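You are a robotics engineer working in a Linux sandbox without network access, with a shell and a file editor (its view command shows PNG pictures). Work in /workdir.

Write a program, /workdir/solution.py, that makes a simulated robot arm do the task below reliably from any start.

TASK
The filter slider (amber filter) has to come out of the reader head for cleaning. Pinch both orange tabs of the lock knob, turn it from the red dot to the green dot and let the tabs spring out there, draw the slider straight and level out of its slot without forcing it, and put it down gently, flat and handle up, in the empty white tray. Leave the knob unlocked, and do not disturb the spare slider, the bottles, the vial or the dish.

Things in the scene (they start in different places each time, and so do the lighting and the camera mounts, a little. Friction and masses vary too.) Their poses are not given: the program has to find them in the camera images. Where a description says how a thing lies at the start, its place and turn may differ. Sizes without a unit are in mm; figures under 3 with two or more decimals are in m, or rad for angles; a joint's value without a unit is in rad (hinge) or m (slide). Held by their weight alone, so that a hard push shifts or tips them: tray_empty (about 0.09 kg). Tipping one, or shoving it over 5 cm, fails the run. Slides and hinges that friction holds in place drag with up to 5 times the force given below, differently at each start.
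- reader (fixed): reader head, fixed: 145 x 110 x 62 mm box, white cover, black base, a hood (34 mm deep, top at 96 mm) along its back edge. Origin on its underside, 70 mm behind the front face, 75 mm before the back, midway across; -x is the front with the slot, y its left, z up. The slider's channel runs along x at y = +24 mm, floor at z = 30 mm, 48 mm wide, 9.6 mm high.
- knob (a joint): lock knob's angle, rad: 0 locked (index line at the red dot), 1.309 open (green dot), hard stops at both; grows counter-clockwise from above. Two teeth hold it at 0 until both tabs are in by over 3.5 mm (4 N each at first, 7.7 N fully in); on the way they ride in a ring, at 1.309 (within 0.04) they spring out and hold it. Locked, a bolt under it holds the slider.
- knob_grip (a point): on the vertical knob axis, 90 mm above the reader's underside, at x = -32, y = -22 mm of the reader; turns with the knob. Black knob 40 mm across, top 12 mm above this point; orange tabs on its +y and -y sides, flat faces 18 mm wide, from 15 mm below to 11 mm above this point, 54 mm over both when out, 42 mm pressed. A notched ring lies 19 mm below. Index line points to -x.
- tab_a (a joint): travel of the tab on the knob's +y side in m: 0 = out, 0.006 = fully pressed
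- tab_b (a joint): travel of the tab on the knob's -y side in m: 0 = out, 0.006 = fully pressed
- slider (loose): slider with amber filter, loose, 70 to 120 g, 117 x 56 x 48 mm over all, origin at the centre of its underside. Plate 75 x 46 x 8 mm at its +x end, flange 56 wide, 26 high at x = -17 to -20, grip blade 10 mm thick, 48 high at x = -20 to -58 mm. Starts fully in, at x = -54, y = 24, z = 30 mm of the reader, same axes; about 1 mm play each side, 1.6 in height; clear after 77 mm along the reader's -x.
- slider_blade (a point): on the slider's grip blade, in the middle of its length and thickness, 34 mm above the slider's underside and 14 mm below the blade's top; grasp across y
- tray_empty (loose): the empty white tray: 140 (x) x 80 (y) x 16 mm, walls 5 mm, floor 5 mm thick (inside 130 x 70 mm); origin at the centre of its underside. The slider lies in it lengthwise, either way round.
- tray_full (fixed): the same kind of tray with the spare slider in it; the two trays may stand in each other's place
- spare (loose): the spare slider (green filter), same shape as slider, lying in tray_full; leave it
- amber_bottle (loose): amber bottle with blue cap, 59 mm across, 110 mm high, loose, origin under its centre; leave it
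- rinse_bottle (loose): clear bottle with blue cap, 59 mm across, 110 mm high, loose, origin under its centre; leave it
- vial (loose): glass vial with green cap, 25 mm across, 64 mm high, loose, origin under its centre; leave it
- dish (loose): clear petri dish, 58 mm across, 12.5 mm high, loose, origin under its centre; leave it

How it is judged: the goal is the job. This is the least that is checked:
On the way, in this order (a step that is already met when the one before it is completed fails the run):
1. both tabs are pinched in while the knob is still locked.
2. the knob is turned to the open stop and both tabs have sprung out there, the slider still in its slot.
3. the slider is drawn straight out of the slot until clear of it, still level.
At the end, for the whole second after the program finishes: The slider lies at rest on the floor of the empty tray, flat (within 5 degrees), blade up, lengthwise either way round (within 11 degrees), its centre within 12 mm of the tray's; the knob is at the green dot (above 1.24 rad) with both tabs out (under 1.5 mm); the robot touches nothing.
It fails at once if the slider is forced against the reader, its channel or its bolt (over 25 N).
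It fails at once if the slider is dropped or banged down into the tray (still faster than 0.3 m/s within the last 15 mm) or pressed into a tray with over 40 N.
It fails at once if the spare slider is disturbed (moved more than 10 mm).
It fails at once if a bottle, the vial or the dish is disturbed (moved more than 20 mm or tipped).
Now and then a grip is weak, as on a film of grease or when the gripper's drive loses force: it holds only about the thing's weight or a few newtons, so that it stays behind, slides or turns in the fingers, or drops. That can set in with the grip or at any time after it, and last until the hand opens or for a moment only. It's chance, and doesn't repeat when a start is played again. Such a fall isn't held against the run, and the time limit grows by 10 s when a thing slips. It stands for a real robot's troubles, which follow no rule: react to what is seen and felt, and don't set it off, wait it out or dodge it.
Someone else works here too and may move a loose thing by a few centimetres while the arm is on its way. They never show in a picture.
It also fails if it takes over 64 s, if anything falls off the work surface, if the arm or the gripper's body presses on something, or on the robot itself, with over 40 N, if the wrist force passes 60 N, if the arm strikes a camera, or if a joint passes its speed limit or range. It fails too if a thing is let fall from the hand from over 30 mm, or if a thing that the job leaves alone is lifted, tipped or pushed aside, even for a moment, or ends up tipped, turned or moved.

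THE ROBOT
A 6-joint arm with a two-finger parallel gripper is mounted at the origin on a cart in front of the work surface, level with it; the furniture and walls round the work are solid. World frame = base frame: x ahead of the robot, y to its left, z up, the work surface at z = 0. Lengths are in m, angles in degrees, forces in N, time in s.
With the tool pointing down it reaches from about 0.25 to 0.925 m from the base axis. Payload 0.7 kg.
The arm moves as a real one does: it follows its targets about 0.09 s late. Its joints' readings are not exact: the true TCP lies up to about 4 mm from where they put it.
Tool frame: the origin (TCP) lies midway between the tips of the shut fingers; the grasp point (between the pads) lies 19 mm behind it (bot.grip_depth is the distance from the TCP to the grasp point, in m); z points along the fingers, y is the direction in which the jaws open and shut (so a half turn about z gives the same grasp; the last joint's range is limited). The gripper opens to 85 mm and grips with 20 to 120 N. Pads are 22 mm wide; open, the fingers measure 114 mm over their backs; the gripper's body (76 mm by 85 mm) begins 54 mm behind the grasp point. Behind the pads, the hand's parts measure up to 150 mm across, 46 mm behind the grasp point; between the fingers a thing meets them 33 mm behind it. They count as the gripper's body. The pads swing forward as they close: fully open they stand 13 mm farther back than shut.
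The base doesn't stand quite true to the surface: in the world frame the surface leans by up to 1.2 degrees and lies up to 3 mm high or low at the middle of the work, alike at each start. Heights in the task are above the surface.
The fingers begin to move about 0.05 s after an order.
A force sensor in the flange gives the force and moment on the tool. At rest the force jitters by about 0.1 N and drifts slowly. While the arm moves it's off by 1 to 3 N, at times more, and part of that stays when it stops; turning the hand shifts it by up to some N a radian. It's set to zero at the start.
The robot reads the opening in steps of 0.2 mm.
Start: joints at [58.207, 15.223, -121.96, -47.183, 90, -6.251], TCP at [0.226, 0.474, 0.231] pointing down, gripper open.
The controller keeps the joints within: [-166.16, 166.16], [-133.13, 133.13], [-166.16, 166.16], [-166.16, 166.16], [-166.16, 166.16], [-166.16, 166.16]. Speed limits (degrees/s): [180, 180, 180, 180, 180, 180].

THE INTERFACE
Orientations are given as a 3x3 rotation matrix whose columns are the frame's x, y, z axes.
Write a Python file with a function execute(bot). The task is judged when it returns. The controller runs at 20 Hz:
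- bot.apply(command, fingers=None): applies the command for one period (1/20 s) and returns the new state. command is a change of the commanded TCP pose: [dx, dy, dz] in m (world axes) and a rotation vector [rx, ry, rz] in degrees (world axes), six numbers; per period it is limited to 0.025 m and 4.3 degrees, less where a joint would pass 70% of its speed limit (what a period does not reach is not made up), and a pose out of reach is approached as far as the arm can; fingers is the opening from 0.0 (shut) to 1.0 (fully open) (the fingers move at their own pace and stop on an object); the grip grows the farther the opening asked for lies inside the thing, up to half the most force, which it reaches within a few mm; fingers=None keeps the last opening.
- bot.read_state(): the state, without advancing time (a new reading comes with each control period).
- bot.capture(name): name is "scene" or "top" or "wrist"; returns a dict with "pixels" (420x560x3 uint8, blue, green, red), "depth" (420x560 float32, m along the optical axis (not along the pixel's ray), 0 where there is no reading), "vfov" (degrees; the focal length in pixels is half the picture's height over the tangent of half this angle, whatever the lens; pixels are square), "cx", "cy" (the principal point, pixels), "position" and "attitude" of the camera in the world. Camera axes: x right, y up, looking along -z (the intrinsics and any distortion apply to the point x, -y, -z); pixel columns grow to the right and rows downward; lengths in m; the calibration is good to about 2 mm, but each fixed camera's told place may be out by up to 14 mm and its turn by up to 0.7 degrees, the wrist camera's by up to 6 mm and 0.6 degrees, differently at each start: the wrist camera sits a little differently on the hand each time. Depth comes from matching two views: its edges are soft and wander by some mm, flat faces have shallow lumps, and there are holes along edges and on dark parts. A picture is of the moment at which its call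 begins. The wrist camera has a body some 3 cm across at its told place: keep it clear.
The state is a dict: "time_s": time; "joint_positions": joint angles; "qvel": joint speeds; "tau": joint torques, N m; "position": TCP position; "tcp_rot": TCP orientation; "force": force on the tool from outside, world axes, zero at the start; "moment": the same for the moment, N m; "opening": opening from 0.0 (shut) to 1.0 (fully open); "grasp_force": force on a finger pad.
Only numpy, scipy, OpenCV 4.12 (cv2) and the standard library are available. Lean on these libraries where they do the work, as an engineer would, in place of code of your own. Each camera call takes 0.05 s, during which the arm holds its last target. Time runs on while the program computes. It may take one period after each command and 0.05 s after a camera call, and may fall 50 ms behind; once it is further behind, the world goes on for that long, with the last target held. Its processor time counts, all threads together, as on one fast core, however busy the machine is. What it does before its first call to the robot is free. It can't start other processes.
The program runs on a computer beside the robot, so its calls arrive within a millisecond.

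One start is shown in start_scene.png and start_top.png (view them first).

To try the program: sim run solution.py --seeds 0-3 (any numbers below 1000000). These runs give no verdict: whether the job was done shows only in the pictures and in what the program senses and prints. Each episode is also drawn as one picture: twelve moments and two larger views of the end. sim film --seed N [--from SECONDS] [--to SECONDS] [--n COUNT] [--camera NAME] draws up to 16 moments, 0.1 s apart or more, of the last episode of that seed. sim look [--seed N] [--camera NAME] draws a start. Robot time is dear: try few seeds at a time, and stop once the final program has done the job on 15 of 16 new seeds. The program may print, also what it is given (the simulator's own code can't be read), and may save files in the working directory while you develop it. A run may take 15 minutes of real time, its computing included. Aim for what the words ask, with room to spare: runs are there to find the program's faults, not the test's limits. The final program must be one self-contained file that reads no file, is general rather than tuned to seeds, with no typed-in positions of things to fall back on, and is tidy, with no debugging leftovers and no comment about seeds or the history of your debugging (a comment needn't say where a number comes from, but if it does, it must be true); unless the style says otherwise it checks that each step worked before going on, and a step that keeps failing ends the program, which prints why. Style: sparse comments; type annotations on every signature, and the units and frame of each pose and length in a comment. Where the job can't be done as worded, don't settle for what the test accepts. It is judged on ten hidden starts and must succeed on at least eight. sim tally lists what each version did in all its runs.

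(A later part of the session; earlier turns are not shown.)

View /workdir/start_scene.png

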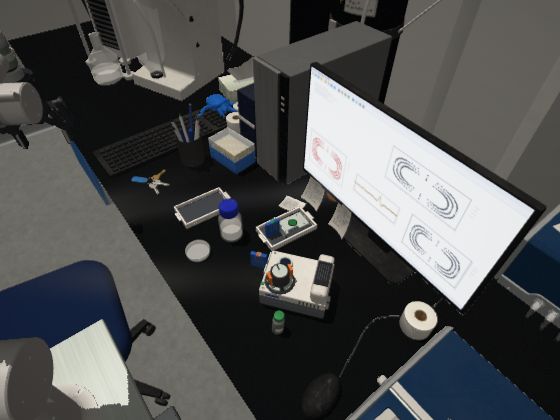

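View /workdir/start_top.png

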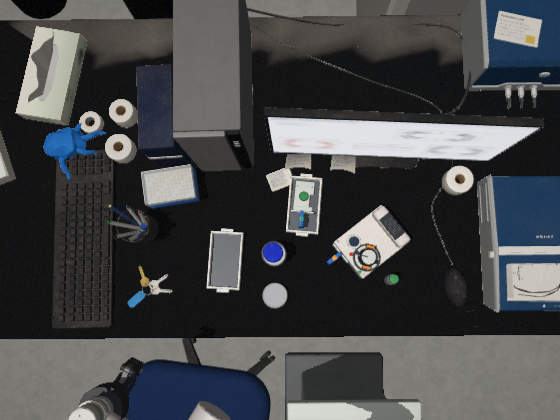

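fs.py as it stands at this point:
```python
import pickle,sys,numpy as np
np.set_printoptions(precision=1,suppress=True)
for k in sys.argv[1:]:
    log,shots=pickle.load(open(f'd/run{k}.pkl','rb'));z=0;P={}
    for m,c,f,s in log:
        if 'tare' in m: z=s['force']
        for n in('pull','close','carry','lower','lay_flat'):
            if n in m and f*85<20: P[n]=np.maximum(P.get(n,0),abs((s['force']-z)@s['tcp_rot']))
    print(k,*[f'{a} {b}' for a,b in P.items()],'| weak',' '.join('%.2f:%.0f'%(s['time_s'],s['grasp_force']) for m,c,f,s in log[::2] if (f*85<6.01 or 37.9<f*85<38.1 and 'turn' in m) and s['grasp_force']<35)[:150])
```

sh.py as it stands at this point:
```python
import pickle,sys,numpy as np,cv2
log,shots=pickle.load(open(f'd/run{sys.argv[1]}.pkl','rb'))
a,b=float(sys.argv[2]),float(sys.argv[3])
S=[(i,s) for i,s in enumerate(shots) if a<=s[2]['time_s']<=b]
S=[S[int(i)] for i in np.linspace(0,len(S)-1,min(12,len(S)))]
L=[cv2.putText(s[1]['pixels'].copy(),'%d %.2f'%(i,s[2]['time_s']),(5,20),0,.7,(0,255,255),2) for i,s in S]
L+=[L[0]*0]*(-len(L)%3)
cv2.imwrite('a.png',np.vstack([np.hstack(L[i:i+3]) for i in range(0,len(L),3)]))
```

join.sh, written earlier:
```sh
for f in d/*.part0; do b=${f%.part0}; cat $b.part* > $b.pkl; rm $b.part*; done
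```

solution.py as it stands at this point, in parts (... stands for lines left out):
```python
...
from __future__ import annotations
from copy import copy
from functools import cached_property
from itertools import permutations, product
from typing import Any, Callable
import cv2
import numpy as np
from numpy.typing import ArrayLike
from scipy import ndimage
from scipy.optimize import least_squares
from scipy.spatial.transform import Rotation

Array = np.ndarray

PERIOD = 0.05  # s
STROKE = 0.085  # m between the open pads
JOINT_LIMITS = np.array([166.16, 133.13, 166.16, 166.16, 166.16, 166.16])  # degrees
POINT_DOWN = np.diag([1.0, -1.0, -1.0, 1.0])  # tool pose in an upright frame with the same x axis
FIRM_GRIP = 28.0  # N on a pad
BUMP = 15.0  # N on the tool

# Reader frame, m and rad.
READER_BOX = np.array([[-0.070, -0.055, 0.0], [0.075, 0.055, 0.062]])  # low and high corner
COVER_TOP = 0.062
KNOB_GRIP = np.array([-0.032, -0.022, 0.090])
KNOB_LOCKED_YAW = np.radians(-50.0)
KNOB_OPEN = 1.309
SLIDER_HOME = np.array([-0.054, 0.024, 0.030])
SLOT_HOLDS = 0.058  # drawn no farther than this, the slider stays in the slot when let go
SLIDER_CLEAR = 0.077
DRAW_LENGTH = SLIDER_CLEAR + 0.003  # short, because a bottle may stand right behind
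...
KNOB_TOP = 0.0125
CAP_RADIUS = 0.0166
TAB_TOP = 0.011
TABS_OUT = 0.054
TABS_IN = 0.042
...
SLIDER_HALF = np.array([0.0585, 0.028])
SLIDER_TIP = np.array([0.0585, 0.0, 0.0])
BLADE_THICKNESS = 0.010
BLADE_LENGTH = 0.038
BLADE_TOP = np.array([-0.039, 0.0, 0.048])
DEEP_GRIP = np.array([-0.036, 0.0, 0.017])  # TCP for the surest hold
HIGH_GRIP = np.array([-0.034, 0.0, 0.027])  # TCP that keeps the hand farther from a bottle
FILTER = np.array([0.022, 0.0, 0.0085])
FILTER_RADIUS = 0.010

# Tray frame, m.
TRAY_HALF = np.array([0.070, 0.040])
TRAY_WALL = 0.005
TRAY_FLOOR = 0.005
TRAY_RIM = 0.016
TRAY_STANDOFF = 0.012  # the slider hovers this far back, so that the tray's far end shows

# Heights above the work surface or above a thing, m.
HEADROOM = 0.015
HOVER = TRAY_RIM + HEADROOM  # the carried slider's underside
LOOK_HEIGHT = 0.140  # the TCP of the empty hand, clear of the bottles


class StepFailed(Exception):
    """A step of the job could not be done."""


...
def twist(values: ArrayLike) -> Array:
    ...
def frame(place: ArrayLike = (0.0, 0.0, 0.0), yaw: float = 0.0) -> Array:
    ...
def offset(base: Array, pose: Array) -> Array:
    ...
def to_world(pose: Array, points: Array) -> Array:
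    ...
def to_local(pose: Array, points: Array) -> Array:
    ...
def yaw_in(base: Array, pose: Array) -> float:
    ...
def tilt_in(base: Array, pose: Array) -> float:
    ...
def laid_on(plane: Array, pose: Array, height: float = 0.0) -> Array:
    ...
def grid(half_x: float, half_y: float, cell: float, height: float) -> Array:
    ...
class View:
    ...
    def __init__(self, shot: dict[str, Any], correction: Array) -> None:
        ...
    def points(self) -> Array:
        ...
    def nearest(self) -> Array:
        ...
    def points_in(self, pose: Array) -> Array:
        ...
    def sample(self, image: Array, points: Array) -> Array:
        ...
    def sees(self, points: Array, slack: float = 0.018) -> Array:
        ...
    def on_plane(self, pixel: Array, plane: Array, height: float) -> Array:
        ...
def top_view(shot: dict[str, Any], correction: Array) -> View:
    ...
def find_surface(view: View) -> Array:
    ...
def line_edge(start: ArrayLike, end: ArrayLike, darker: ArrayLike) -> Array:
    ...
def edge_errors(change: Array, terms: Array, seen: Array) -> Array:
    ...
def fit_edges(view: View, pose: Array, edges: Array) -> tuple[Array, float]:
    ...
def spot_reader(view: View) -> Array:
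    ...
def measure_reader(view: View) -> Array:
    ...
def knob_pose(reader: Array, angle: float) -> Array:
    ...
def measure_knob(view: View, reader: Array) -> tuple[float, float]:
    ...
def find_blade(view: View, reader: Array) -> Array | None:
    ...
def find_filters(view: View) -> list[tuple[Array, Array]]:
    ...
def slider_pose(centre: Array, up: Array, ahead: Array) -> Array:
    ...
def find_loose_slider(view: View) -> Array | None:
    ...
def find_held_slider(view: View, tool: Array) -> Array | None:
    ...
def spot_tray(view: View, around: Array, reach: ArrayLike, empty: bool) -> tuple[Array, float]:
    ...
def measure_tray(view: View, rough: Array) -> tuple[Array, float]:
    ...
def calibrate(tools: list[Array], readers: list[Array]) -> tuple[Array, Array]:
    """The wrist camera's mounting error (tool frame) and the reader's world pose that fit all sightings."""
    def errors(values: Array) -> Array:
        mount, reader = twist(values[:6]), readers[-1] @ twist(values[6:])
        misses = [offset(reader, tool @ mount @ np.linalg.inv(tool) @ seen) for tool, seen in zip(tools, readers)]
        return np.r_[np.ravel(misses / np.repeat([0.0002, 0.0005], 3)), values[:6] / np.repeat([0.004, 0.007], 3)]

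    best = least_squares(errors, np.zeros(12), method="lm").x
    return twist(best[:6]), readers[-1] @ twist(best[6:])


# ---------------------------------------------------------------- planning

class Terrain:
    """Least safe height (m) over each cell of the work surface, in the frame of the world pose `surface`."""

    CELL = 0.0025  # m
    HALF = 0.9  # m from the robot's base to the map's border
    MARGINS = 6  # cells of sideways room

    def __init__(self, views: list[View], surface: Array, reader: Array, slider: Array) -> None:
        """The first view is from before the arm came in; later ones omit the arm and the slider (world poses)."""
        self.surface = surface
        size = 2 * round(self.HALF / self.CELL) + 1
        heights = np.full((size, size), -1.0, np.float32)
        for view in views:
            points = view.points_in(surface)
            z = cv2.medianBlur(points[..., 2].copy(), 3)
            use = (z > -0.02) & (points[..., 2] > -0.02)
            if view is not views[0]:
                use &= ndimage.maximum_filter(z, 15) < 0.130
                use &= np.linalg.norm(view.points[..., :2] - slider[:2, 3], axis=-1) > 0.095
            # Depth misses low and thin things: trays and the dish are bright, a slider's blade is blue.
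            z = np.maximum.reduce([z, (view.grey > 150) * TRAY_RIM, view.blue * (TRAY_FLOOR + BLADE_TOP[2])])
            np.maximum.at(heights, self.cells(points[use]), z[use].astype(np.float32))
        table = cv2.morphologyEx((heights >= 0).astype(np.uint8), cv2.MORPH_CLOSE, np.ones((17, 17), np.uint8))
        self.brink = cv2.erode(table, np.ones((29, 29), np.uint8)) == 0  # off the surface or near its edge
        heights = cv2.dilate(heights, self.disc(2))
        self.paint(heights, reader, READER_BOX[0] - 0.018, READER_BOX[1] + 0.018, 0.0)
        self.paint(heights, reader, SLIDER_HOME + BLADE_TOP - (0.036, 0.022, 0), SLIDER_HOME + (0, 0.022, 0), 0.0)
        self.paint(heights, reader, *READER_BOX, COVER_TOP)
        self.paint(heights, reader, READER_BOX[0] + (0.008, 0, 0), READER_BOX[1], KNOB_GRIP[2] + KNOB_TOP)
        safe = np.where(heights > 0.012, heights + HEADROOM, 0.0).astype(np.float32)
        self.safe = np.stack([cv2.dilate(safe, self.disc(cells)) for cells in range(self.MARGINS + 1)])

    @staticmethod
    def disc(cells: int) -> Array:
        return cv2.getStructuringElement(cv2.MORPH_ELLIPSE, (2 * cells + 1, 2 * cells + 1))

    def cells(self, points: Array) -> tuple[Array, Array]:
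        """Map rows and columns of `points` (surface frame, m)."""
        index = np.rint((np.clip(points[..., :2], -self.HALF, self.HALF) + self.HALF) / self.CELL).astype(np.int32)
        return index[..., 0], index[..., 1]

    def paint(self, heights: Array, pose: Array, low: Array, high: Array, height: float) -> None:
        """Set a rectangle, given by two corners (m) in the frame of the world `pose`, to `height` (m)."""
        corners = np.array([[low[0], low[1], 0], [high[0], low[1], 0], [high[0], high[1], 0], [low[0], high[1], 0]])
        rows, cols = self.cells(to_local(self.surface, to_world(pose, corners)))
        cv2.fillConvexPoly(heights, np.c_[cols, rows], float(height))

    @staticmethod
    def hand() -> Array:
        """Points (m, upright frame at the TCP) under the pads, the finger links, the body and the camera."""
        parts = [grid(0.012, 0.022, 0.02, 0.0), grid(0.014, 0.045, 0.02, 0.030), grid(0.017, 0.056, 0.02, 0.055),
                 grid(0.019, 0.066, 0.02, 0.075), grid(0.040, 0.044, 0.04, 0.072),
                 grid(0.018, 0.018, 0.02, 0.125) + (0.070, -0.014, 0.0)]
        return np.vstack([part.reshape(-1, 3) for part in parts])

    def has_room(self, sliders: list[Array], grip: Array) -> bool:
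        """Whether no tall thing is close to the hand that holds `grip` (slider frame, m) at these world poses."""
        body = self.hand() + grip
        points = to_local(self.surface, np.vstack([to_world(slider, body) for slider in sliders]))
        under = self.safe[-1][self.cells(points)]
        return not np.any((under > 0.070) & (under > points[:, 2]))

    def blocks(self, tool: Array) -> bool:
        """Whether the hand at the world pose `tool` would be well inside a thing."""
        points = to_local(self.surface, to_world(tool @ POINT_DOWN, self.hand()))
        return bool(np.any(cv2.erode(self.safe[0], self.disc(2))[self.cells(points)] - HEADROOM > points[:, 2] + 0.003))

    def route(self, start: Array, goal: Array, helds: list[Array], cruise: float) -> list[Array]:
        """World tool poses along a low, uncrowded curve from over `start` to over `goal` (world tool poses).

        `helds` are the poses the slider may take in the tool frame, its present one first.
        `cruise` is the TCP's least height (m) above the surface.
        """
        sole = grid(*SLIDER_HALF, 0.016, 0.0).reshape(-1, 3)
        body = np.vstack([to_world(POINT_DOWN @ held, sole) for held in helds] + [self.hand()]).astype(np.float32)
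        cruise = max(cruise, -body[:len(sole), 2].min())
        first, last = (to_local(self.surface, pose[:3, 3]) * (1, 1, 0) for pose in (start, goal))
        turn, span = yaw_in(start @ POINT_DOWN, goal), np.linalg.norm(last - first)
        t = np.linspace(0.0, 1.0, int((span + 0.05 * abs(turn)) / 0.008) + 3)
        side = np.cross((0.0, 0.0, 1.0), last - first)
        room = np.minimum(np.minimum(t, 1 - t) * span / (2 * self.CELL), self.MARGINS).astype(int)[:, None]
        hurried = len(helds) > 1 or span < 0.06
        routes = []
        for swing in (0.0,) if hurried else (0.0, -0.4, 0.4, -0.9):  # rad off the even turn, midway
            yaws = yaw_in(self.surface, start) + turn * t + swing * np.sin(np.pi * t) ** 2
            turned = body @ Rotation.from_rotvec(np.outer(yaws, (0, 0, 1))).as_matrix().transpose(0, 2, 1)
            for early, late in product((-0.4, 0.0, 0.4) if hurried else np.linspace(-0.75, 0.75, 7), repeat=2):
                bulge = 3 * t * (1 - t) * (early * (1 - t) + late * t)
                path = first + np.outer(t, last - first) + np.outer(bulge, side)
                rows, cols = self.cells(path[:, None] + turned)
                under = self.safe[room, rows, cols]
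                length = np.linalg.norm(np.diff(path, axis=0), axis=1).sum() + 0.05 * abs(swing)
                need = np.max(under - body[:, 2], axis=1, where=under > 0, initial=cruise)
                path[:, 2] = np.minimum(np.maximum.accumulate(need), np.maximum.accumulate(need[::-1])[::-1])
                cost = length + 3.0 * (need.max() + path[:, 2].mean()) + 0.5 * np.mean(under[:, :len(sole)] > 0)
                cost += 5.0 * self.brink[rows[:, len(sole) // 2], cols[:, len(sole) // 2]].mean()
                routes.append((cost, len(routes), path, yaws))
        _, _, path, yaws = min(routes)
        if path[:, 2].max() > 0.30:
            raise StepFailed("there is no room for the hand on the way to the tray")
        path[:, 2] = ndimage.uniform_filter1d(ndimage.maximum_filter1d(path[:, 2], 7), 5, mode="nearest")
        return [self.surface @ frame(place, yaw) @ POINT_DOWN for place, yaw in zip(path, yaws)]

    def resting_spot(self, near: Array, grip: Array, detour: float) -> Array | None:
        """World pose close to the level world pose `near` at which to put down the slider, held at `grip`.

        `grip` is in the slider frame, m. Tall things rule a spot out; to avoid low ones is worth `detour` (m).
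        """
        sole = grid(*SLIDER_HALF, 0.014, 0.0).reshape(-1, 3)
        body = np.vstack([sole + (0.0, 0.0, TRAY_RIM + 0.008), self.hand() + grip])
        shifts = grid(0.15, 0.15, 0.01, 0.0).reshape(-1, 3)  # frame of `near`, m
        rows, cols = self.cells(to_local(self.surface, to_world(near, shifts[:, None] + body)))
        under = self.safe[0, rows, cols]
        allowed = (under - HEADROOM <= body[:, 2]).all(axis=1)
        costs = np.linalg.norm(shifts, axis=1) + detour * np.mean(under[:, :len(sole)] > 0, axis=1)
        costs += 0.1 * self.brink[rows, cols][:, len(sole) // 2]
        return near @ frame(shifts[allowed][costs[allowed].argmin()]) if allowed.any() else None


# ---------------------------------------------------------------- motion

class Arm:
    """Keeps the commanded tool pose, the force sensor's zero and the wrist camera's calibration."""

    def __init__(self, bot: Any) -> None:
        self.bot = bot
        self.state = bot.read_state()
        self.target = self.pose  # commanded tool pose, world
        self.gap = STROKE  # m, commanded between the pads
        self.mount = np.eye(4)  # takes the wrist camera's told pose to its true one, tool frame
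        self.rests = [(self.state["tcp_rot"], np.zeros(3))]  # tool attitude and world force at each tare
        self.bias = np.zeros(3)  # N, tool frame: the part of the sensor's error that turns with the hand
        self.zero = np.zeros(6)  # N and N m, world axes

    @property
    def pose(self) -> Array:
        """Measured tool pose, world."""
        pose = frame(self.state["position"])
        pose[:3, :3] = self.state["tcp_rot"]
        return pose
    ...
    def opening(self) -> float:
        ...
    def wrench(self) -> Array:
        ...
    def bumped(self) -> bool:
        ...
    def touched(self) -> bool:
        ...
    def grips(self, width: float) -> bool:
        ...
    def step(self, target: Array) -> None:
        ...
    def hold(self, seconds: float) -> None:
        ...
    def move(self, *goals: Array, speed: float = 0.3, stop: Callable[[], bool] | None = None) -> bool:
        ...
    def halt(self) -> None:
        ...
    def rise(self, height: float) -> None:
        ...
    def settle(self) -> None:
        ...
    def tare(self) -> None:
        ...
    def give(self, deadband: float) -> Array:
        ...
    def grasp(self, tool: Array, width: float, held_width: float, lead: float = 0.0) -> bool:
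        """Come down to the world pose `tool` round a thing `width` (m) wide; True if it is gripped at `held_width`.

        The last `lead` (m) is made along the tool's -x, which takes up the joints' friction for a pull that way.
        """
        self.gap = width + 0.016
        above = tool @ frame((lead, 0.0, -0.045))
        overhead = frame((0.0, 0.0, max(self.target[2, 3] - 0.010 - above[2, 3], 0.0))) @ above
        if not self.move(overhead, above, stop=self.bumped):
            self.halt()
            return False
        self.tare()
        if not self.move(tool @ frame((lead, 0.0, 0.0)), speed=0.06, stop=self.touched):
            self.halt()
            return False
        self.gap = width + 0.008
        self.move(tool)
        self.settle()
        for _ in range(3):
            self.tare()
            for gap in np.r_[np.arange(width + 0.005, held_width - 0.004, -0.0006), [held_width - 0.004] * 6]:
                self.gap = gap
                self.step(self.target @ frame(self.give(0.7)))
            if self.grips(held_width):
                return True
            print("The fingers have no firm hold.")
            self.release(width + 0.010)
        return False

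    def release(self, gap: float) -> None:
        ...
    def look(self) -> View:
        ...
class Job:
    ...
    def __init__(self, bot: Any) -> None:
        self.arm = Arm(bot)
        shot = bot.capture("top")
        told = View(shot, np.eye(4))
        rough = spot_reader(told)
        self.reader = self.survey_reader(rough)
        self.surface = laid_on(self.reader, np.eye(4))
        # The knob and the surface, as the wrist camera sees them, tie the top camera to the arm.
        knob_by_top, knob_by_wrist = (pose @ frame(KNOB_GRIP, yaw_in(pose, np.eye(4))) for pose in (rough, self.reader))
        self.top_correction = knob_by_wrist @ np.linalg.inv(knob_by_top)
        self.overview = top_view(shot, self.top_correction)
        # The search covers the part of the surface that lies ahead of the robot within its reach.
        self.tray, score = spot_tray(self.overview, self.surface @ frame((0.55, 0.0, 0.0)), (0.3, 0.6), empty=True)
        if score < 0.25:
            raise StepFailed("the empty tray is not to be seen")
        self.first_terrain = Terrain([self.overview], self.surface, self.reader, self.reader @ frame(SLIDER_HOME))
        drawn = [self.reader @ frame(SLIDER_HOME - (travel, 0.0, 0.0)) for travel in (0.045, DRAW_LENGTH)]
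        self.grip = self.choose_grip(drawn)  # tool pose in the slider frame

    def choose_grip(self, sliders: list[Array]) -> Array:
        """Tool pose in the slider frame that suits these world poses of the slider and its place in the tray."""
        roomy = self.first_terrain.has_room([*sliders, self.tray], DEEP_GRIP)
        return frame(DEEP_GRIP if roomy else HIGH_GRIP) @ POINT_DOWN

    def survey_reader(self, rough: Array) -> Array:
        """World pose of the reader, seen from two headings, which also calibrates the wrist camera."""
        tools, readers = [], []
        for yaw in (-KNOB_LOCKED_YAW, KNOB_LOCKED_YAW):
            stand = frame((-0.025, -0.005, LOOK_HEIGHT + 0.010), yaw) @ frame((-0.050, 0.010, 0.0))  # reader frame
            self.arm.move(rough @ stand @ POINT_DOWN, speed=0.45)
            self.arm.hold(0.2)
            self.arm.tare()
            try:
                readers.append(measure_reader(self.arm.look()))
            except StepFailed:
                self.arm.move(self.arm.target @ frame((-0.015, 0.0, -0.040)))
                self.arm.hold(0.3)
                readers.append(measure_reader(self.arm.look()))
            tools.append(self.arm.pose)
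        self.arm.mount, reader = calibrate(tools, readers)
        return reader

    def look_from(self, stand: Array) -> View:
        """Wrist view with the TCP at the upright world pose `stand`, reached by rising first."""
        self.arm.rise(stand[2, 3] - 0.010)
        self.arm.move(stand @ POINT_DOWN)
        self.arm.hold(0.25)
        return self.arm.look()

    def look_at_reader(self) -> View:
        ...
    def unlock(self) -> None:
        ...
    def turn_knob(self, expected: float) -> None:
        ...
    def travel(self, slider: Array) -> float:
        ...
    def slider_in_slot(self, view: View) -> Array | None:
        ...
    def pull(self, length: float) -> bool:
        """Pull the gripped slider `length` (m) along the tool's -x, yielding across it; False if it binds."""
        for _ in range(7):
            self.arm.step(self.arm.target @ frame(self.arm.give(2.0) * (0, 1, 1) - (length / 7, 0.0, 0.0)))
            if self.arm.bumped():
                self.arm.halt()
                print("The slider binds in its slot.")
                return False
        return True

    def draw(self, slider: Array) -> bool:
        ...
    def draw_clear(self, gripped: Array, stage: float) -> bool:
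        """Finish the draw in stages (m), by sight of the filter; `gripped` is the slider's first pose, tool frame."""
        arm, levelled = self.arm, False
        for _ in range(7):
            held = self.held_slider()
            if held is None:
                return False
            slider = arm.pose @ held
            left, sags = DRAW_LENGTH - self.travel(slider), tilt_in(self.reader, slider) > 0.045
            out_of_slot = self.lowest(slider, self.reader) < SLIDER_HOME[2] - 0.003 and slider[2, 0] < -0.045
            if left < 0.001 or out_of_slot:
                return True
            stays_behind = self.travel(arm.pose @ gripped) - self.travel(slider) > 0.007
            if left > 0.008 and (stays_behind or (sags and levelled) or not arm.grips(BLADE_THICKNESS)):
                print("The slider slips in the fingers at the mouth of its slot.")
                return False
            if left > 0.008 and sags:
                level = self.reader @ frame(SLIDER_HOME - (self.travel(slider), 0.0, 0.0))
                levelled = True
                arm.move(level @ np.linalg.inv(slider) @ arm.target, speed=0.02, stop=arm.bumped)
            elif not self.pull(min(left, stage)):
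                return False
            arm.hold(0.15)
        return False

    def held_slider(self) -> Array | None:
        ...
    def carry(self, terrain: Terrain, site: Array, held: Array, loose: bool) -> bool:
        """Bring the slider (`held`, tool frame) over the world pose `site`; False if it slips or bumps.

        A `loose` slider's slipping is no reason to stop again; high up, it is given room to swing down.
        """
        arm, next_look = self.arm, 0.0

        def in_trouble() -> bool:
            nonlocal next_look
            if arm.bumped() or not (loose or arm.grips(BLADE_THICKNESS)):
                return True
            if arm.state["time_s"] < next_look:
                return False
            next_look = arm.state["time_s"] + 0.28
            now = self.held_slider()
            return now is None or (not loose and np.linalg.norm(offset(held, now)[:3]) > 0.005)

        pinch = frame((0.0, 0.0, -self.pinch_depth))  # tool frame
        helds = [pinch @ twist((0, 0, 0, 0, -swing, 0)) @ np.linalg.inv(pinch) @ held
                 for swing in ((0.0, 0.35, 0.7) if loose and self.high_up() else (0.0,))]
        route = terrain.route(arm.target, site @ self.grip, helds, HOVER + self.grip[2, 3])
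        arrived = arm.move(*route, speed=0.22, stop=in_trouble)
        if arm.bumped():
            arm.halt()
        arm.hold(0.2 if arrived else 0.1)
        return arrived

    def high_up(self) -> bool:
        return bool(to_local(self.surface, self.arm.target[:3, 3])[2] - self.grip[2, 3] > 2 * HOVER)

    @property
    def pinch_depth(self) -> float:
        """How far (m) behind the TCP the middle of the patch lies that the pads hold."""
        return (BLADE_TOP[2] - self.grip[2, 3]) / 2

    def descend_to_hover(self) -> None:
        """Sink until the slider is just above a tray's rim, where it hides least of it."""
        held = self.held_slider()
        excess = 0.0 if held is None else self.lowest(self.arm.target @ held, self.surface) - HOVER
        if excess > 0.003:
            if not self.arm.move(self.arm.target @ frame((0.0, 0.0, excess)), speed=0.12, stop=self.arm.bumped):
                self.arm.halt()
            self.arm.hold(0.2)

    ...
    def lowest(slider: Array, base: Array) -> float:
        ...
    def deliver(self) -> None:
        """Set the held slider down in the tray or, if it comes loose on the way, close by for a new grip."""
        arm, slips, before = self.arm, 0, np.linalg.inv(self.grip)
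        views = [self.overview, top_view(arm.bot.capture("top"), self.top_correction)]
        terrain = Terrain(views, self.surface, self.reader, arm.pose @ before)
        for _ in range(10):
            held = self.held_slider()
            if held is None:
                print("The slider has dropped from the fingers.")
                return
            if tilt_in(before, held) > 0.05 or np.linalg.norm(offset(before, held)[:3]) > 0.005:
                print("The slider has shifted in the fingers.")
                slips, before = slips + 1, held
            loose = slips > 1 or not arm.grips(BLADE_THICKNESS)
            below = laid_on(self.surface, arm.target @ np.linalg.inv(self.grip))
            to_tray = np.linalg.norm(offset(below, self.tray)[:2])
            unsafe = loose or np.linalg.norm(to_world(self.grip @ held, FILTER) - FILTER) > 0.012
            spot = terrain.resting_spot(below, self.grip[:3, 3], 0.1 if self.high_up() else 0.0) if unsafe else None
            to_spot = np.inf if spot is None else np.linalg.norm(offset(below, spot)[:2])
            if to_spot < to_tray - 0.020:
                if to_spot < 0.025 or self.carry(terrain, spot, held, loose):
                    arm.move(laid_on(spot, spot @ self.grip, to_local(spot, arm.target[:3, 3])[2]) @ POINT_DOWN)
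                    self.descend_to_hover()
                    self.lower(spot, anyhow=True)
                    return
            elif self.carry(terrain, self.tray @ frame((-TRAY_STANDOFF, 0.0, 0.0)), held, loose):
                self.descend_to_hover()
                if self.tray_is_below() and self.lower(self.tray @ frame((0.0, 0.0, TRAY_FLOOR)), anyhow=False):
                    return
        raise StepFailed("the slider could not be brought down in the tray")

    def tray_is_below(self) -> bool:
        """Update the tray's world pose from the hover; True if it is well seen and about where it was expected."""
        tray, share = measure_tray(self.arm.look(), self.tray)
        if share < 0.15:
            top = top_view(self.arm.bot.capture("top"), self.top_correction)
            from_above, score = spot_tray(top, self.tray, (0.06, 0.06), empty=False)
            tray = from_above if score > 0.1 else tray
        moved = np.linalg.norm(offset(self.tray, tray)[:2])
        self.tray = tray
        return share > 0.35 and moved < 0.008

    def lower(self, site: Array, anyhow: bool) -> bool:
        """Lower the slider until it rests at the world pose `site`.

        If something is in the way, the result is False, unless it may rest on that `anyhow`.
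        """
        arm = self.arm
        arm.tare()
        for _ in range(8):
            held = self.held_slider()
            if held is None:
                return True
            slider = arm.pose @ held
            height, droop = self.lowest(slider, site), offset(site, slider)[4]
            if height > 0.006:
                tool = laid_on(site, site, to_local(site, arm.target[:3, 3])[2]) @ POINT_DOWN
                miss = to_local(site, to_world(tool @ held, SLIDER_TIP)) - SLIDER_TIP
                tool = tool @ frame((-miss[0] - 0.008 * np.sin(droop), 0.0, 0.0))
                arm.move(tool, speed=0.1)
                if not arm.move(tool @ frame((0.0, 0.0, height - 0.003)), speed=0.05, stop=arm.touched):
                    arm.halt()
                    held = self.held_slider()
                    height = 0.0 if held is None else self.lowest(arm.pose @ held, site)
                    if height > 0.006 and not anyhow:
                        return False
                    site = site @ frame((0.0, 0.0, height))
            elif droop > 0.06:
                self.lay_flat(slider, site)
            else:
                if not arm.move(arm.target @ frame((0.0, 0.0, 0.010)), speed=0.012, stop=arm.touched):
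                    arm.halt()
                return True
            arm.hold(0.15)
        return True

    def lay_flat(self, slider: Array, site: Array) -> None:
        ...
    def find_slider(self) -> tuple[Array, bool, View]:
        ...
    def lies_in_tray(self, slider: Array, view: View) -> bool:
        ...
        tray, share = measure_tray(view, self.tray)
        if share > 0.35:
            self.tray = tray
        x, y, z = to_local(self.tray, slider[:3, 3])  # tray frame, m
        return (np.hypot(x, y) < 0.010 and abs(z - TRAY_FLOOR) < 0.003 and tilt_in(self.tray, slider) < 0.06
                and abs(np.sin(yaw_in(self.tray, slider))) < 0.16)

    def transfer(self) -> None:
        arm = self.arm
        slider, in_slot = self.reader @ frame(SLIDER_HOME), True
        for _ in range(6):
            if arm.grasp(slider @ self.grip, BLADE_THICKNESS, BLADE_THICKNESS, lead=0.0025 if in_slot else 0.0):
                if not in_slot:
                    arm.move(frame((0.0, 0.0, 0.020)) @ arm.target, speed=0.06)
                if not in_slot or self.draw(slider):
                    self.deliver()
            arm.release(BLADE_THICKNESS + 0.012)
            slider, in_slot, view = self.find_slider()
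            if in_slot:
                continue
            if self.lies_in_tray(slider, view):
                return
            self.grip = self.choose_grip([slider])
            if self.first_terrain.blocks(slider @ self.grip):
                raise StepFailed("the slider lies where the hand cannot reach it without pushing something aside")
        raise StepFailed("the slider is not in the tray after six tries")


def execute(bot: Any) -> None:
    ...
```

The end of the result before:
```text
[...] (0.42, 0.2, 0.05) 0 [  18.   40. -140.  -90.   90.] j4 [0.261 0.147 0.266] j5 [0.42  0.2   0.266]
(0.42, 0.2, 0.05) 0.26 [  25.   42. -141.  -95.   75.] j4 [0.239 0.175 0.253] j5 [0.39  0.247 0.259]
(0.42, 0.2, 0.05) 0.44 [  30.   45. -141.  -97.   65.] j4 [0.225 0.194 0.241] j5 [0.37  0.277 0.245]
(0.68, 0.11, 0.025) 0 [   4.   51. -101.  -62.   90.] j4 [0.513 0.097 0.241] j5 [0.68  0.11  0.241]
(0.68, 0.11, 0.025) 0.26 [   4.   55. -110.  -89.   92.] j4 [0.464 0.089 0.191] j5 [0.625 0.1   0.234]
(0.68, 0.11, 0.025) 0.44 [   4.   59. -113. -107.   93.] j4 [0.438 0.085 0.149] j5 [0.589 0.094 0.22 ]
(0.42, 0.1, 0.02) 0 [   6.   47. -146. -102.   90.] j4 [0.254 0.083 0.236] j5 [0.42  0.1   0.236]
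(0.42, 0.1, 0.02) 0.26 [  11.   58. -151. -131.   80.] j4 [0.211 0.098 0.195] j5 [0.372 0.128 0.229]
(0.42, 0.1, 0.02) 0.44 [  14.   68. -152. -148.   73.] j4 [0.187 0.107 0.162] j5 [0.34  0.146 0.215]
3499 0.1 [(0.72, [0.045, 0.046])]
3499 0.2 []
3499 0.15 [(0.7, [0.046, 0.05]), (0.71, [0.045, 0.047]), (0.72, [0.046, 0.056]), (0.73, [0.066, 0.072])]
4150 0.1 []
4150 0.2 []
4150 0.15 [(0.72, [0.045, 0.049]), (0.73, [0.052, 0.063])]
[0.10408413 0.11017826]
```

```bash
cd /workdir; cp solution.py v1.py; python3 - <<'E'
s=open('solution.py').read()
def rep(a,b):
    global s
    assert s.count(a)==1,(s.count(a),a); s=s.replace(a,b)
def cut(a,b,new):
    global s
    i=s.index(a);j=s.index(b,i);s=s[:i]+new+s[j:]
rep("FIRM_GRIP =","WRIST = np.array([0.0, 0.0, -0.216])  # the fifth joint: tool frame, m\nLEAST_REACH = 0.385  # m from the base axis to the wrist; nearer, the arm folds up tightly\nFIRM_GRIP =")
rep("LOOK_HEIGHT = 0.140","SKIM = TRAY_RIM + 0.009  # the same at the tray\nTALL = 0.070  # safe heights over this are those of a vial, a bottle or more\nWALL = 0.160  # and over this, those of furniture\nLOOK_HEIGHT = 0.140")
rep("FILTER = np","LEANS = (0.0, 0.12, 0.24, 0.35)  # rad that the hand may lean back to keep its camera off the furniture\nFILTER = np")
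cut("    @staticmethod\n    def hand","# ------",'''    @staticmethod
    def hand(tool: Array) -> Array:
        """Points (m) under the pads, finger links, body and camera, in the frame that the pose `tool` is given in."""
        parts = [grid(0.012, 0.022, 0.02, 0.0), grid(0.014, 0.045, 0.02, -0.030), grid(0.017, 0.056, 0.02, -0.055),
                 grid(0.019, 0.066, 0.02, -0.075), grid(0.040, 0.044, 0.04, -0.072),
                 grid(0.017, 0.017, 0.02, -0.132) + (0.070, 0.014, 0.0)]
        return to_world(tool, np.vstack([part.reshape(-1, 3) for part in parts]))

    def clears(self, tool: Array, things_over: float, margin: int = MARGINS) -> bool:
        """Whether the hand at the world pose `tool` is `margin` cells from all that is higher than a height (m)."""
        points = to_local(self.surface, self.hand(tool))
        under = self.safe[margin][self.cells(points)]
        return not np.any(under > np.maximum(points[:, 2], things_over))

    def blocks(self, tool: Array) -> bool:
        """Whether the hand at the world pose `tool` would be well inside a thing."""
        points = to_local(self.surface, self.hand(tool))
        return bool(np.any(cv2.erode(self.safe[0], self.disc(2))[self.cells(points)] - HEADROOM > points[:, 2] + 0.003))

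    def route(self, start: Array, goal: Array, grip: Array, helds: list[Array]) -> list[Array]:
        """World tool poses that carry the slider on a low, uncrowded curve between two world poses of it.

        `grip` is the tool's pose in the slider frame as first taken. `helds` are the poses that the slider
        may have in the tool frame, its present one first.
        """
        soles = [to_world(grip @ held, self.SOLE) for held in helds]
        body = np.vstack([*soles, self.hand(grip), to_world(grip, WRIST)]).astype(np.float32)
        cruise, centre = max(HOVER, -soles[0][:, 2].min()), len(self.SOLE) // 2
        first, last = (to_local(self.surface, pose[:3, 3]) * (1, 1, 0) for pose in (start, goal))
        turn, span = yaw_in(start, goal), np.linalg.norm(last - first)
        t = np.linspace(0.0, 1.0, int((span + 0.05 * abs(turn)) / 0.008) + 3)
        side = np.cross((0.0, 0.0, 1.0), last - first)
        room = np.minimum(np.minimum(t, 1 - t) * span / (2 * self.CELL), self.MARGINS).astype(int)[:, None]
        hurried = len(helds) > 1 or span < 0.06
        routes = []
        for swing in (0.0,) if hurried else (0.0, -0.4, 0.4, -0.9):  # rad off the even turn, midway
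            yaws = yaw_in(self.surface, start) + turn * t + swing * np.sin(np.pi * t) ** 2
            turned = body @ Rotation.from_rotvec(np.outer(yaws, (0, 0, 1))).as_matrix().transpose(0, 2, 1)
            for early, late in product((-0.4, 0.0, 0.4) if hurried else np.linspace(-0.75, 0.75, 7), repeat=2):
                bulge = 3 * t * (1 - t) * (early * (1 - t) + late * t)
                path = first + np.outer(t, last - first) + np.outer(bulge, side)
                rows, cols = self.cells(path[:, None] + turned)
                under = self.safe[room, rows, cols]
                cost = np.linalg.norm(np.diff(path, axis=0), axis=1).sum() + 0.05 * abs(swing)
                need = np.max(under - body[:, 2], axis=1, where=under > 0, initial=cruise)
                path[:, 2] = np.minimum(np.maximum.accumulate(need), np.maximum.accumulate(need[::-1])[::-1])
                cost += 3.0 * (need.max() + path[:, 2].mean()) + 0.5 * np.mean(under[:, :len(self.SOLE)] > 0)
                cost += 5.0 * self.brink[rows[:, centre], cols[:, centre]].mean()
                cost += 40.0 * cramp(path + turned[:, -1]).max()
                routes.append((cost, len(routes), path, yaws))
        _, _, path, yaws = min(routes)
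        if path[:, 2].max() > 0.25:
            raise StepFailed("there is no room for the hand on the way to the tray")
        path[:, 2] = ndimage.uniform_filter1d(ndimage.maximum_filter1d(path[:, 2], 7), 5, mode="nearest")
        return [self.surface @ frame(place, yaw) @ grip for place, yaw in zip(path, yaws)]

    def resting_spot(self, near: Array, grips: list[Array], roomy: bool) -> Array | None:
        """World pose close to the level world pose `near` where the slider can be brought down.

        `grips` are the tool poses (slider frame) that must fit there. Tall things rule a spot out;
        a `roomy` one keeps well clear of them and, if it can, off the low ones too.
        """
        body = np.vstack([self.SOLE + (0.0, 0.0, SKIM), *map(self.hand, grips), to_world(grips[-1], WRIST)])
        shifts = grid(0.2, 0.2, 0.01, 0.0).reshape(-1, 3)  # frame of `near`, m
        points = to_world(np.linalg.inv(self.surface) @ near, shifts[:, None] + body)
        rows, cols = self.cells(points)
        under = self.safe[4 if roomy else 0, rows, cols]
        allowed = (under - HEADROOM <= body[:, 2]).all(axis=1)
        costs = np.linalg.norm(shifts, axis=1) + 0.1 * self.brink[rows, cols][:, len(self.SOLE) // 2]
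        if roomy:
            costs += 0.15 * np.any(under[:, :len(self.SOLE)] > 0, axis=1) + 10.0 * cramp(points[:, -1])
        return near @ frame(shifts[allowed][costs[allowed].argmin()]) if allowed.any() else None

    def threshold(self, tray: Array, grip: Array) -> Array:
        """World pose of the slider from which it goes level into the `tray` (world pose), over which things may hang.

        `grip` is the tool's pose in the slider frame.
        """
        standoff = tray @ frame((-TRAY_STANDOFF, 0.0, 0.0))
        if self.safe[4][self.cells(to_local(self.surface, to_world(standoff, self.SOLE)))].max() < WALL:
            return standoff
        spot = self.resting_spot(standoff @ frame((-0.030, 0.0, 0.0)), [grip], roomy=False)
        if spot is None:
            raise StepFailed("there is no room for the slider in front of the tray")
        return spot


''')
rep("    MARGINS = 6  # cells of sideways room\n","    MARGINS = 6  # cells of sideways room\n    SOLE = grid(*SLIDER_HALF, 0.015, 0.0).reshape(-1, 3)  # slider frame, m\n")
rep('''class Terrain:''','''def cramp(wrists: Array) -> Array:
    """How much (m) nearer the base axis these wrist points (world, m) are than suits the arm."""
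    return np.maximum(LEAST_REACH - np.linalg.norm(wrists[..., :2], axis=-1), 0.0)


def blade_grip(point: Array, lean: float) -> Array:
    """Tool pose in the slider frame, with the TCP at `point` (m) and the hand leaning back by `lean` (rad)."""
    return twist(np.r_[point, 0.0, -lean, 0.0]) @ POINT_DOWN


class Terrain:''')
cut("        self.grip = self.choose_grip(drawn)","    def survey_reader",'''        self.grip = self.choose_grip(drawn)  # tool pose in the slider frame

    def grip_for(self, sliders: list[Array]) -> Array:
        """The most upright and deepest tool pose (slider frame) that suits these world poses of the slider."""
        def suits(lean: float, things_over: float) -> bool:
            return all(self.first_terrain.clears(pose @ blade_grip(DEEP_GRIP, lean), things_over) for pose in sliders)

        least = next((lean for lean in LEANS if suits(lean, WALL)), LEANS[-1])
        return blade_grip(DEEP_GRIP if suits(least, TALL) else HIGH_GRIP, least)

    def choose_grip(self, sliders: list[Array]) -> Array:
        """Tool pose (slider frame) for these world poses of the slider and, if one does for both, for the tray."""
        here, both = self.grip_for(sliders), self.grip_for([*sliders, self.tray])
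        fits = all(self.first_terrain.clears(slider @ both, TALL, margin=0)
                   and cramp(to_world(slider @ both, WRIST)) < 0.010 for slider in sliders)
        return both if fits or tilt_in(here, both) < 0.01 else here

''')
rep('''along the tool's -x, yielding across it; False if it binds."""
        for _ in range(7):
            self.arm.step(self.arm.target @ frame(self.arm.give(2.0) * (0, 1, 1) - (length / 7, 0.0, 0.0)))
''','''along its -x, yielding across that; False if it binds."""
        axes = self.grip[:3, :3]
        for _ in range(7):
            shift = axes @ self.arm.give(2.0) * (0, 1, 1) - (length / 7, 0.0, 0.0)  # slider frame, m
            self.arm.step(self.arm.target @ frame(shift @ axes))
''')
rep("terrain.route(arm.target, site @ self.grip, helds, HOVER + self.grip[2, 3])","terrain.route(self.carried, site, self.grip, helds)")
cut("    def high_up","    @property\n    def pinch",'''    @property
    def carried(self) -> Array:
        """Commanded world pose of the slider, had it not slipped."""
        return self.arm.target @ np.linalg.inv(self.grip)

    def high_up(self) -> bool:
        return self.lowest(self.carried, self.surface) > 2 * HOVER

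    def glide_over(self, site: Array) -> bool:
        """Move the slider over the world pose `site` at its present height; False if it bumps."""
        level = site @ frame((0.0, 0.0, to_local(site, self.carried[:3, 3])[2]))
        return self.arm.feel_way(level @ self.grip, 0.08, self.arm.bumped)

    def sink(self, depth: float, speed: float, stop: Callable[[], bool]) -> bool:
        """Go `depth` (m) towards the surface at `speed` (m/s); False if `stop` ended it."""
        return self.arm.feel_way(frame(-depth * self.surface[:3, 2]) @ self.arm.target, speed, stop)

''')
rep('''self.surface) - HOVER
        if excess > 0.003:
            if not self.arm.move(self.arm.target @ frame((0.0, 0.0, excess)), speed=0.12, stop=self.arm.bumped):
                self.arm.halt()
''','''self.surface) - SKIM
        if excess > 0.003:
            self.sink(excess, 0.1, self.arm.bumped)
''')
rep('''    def rise(''','''    def feel_way(self, goal: Array, speed: float, stop: Callable[[], bool]) -> bool:
        """Move to the world tool pose `goal` at `speed` (m/s); False, after a halt, if `stop` ended it."""
        arrived = self.move(goal, speed=speed, stop=stop)
        if not arrived:
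            self.halt()
        return arrived

    def rise(''')
rep('''        if not self.move(tool @ frame((lead, 0.0, 0.0)), speed=0.06, stop=self.touched):
            self.halt()
''','''        if not self.feel_way(tool @ frame((lead, 0.0, 0.0)), 0.06, self.touched):
''')
cut("            below = laid_on(self.surface, arm.target @ np","        raise StepFailed(\"the slider could not be brought",'''            unsafe = loose or np.linalg.norm(to_world(self.grip @ held, FILTER) - FILTER) > 0.012
            spot = self.spot_for_new_grip(terrain, unsafe)
            if spot is not None:
                if np.linalg.norm(offset(spot, self.carried)[:2]) < 0.025 or self.carry(terrain, spot, held, loose):
                    self.glide_over(spot)
                    self.descend_to_hover()
                    self.lower(spot, anyhow=True)
                    return
            elif self.carry(terrain, terrain.threshold(self.tray, self.grip), held, loose):
                self.descend_to_hover()
                if self.tray_is_below() and self.lower(self.tray @ frame((0.0, 0.0, TRAY_FLOOR)), anyhow=False):
                    return
''')
rep('''    def tray_is_below''','''    def spot_for_new_grip(self, terrain: Terrain, unsafe: bool) -> Array | None:
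        """World pose at which to put the slider down on the way, if its grip is `unsafe` or unfit for the tray."""
        below = laid_on(self.surface, self.carried)
        fit = terrain.clears(self.tray @ self.grip, WALL, margin=0)
        if fit and not unsafe:
            return None
        if not unsafe:
            print("The hand must lean farther back to reach the tray.")
        grips = [self.grip] if unsafe else [self.grip, self.grip_for([self.tray])]
        spot = terrain.resting_spot(below, grips, roomy=self.high_up() or not unsafe)
        if not fit and (spot is None or not terrain.clears(self.tray @ self.grip_for([self.tray]), WALL, margin=0)):
            raise StepFailed("the hand cannot reach the tray without striking its camera")
        if spot is None or not fit:
            return spot
        to_spot, to_tray = (np.linalg.norm(offset(below, site)[:2]) for site in (spot, self.tray))
        return spot if to_spot < to_tray - 0.020 else None

    def tray_is_below''')
cut("                tool = laid_on(site, site,","                    held = self.held_slider()\n                    height",'''                miss = (to_world(self.grip @ held, SLIDER_TIP) - SLIDER_TIP)[0] + FILTER[2] * np.sin(droop)
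                if not (self.glide_over(site @ frame((-miss, 0.0, 0.0))) or anyhow):
                    return False
                if not self.sink(height - 0.003, 0.05, arm.touched):
''')
rep('''                if not arm.move(arm.target @ frame((0.0, 0.0, 0.010)), speed=0.012, stop=arm.touched):
                    arm.halt()
''','''                self.sink(0.010, 0.012, arm.touched)
''')
rep('''                if self.tray_is_below() and self.lower(self.tray @ frame((0.0, 0.0, TRAY_FLOOR)), anyhow=False):
                    return
''','''                if self.tray_is_below() and self.enter_tray():
                    return
''')
rep('''    def lower(''','''    def enter_tray(self) -> bool:
        """Lower the slider onto the tray's floor; False, after backing out the same way, if it meets something."""
        outside = self.arm.target  # tool pose, world
        if self.lower(self.tray @ frame((0.0, 0.0, TRAY_FLOOR)), anyhow=False):
            return True
        print("The slider met something on its way into the tray.")
        self.arm.rise(outside[2, 3])
        self.arm.move(outside, speed=0.1)
        return False

    def lower(''')
rep('''reached by rising first."""
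''','''reached by rising first.

        The hand stands farther back if furniture is in the way.
        """
        stands = [stand @ frame((-back, 0.0, 0.0)) for back in np.arange(0.0, 0.1, 0.01)]
        stand = next((pose for pose in stands if self.first_terrain.clears(pose @ POINT_DOWN, WALL)), stands[-1])
''')
rep('''                    arm.move(frame((0.0, 0.0, 0.020)) @ arm.target, speed=0.06)
''','''                    self.lift_out()
''')
rep('''    def transfer(''','''    def lift_out(self) -> None:
        """Lift the gripped slider off what it lies on, and draw it back from under any furniture."""
        self.arm.move(frame((0.0, 0.0, 0.020)) @ self.arm.target, speed=0.06)
        below = laid_on(self.surface, self.carried)
        if self.first_terrain.overhangs(below):
            self.glide_over(self.first_terrain.threshold(below, self.grip))

    def transfer(''')
rep('''        if self.safe[4][self.cells(to_local(self.surface, to_world(standoff, self.SOLE)))].max() < WALL:
''','''        if not self.overhangs(standoff):
''')
rep('''    def threshold(''','''    def overhangs(self, slider: Array) -> bool:
        """Whether furniture is over or right beside the slider at the world pose given."""
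        return bool(self.safe[4][self.cells(to_local(self.surface, to_world(slider, self.SOLE)))].max() > WALL)

    def threshold(''')
rep("if it comes loose on the way, close by for a new grip.","if it needs a new grip, close by.")
s=s.replace("descend_to_hover","descend_to_skim")
open('solution.py','w').write(s)
E
awk 'length>120' solution.py
python3 - <<'E'
s=open('/workdir/dbg.py').read();s=s[:s.index('_ro=')]+'''_cg=Job.choose_grip
def _cg2(s,sl):
    g=_cg(s,sl)
    if FORCE and not hasattr(s,'grip'): g=s.grip_for(sl)
    print('   grip',offset(np.eye(4),g@POINT_DOWN),s.tray[:3,3]);return g
Job.choose_grip=_cg2
FORCE=0
'''
open('/workdir/dbg.py','w').write(s)
E
cat solution.py dbg.py h.py > dev.py; sim run dev.py --seeds 105,1,14 | grep -v "calibrate\|drawn"; sh join.sh; python3 fs.py 9064 4143 3499; python3 sh.py 9064 15 60
```

View /workdir/a.png

```text
seed 105: ran (29.7 s, 0.55 s of it while the program computed)
  peaks (forces smoothed over 0.04 s; joint_speed as a share of its limit): {'wrist_N': 23.52, 'joint_speed': 0.42}; upsets: ['tray_empty was moved 29 mm at 26.3 s']
  printed:
       grip [-0.034  0.     0.027  0.    -0.35   0.   ] [0.7076 0.1175 0.0029]
       measure_knob [1.2479 0.0542]
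       measure_tray (array([ 0.0194,  0.0175, -0.0001, -0.0052,  0.    ,  0.0131]), 0.21)
    The hand must lean farther back to reach the tray.
    Stopped: the hand cannot reach the tray without striking its camera.
    log 9064
seed 1: ran (33.58 s, 0.58 s of it while the program computed)
  peaks (forces smoothed over 0.04 s; joint_speed as a share of its limit): {'wrist_N': 22.87, 'joint_speed': 0.42}
  printed:
       grip [-0.034  0.     0.027  0.     0.     0.   ] [0.6576 0.1625 0.0013]
       measure_knob [1.2741 0.0542]
       measure_tray (array([-0.0016,  0.0003,  0.0004, -0.0004,  0.0006,  0.0379]), 0.69)
       measure_tray (array([ 0.0006,  0.0002, -0.0007, -0.0002,  0.    , -0.0002]), 0.77)
       final [0.0008 0.     0.0045 0.0046 0.     0.0129]
    Done: the knob is latched open and the slider lies in the tray.
    log 4143
seed 14: ran (33.41 s, 0.51 s of it while the program computed)
  peaks (forces smoothed over 0.04 s; joint_speed as a share of its limit): {'wrist_N': 22.69, 'joint_speed': 0.42}
  printed:
       grip [-0.034  0.     0.027  0.     0.     0.   ] [0.6401 0.1425 0.0029]
       measure_knob [1.2741 0.054 ]
       measure_tray (array([ 0.0011,  0.0008,  0.0003, -0.0004,  0.0001,  0.0156]), 0.76)
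       measure_tray (array([-0.0002,  0.0001, -0.0003, -0.0002, -0.0004, -0.0022]), 0.82)
       final [ 0.002  -0.      0.0044  0.0008 -0.002   0.0111]
    Done: the knob is latched open and the slider lies in the tray.
    log 3499
3 run
9064 pull [2.3 1.5 2.8] carry [2.7 2.8 2.8] | weak 
4143 pull [1.1 1.4 2.3] carry [2.9 2.9 3.8] lower [0.7 0.9 1. ] | weak 
3499 pull [1.  1.2 1.4] carry [3.  2.5 3.1] lower [0.7 1.  1.2] | weak
```

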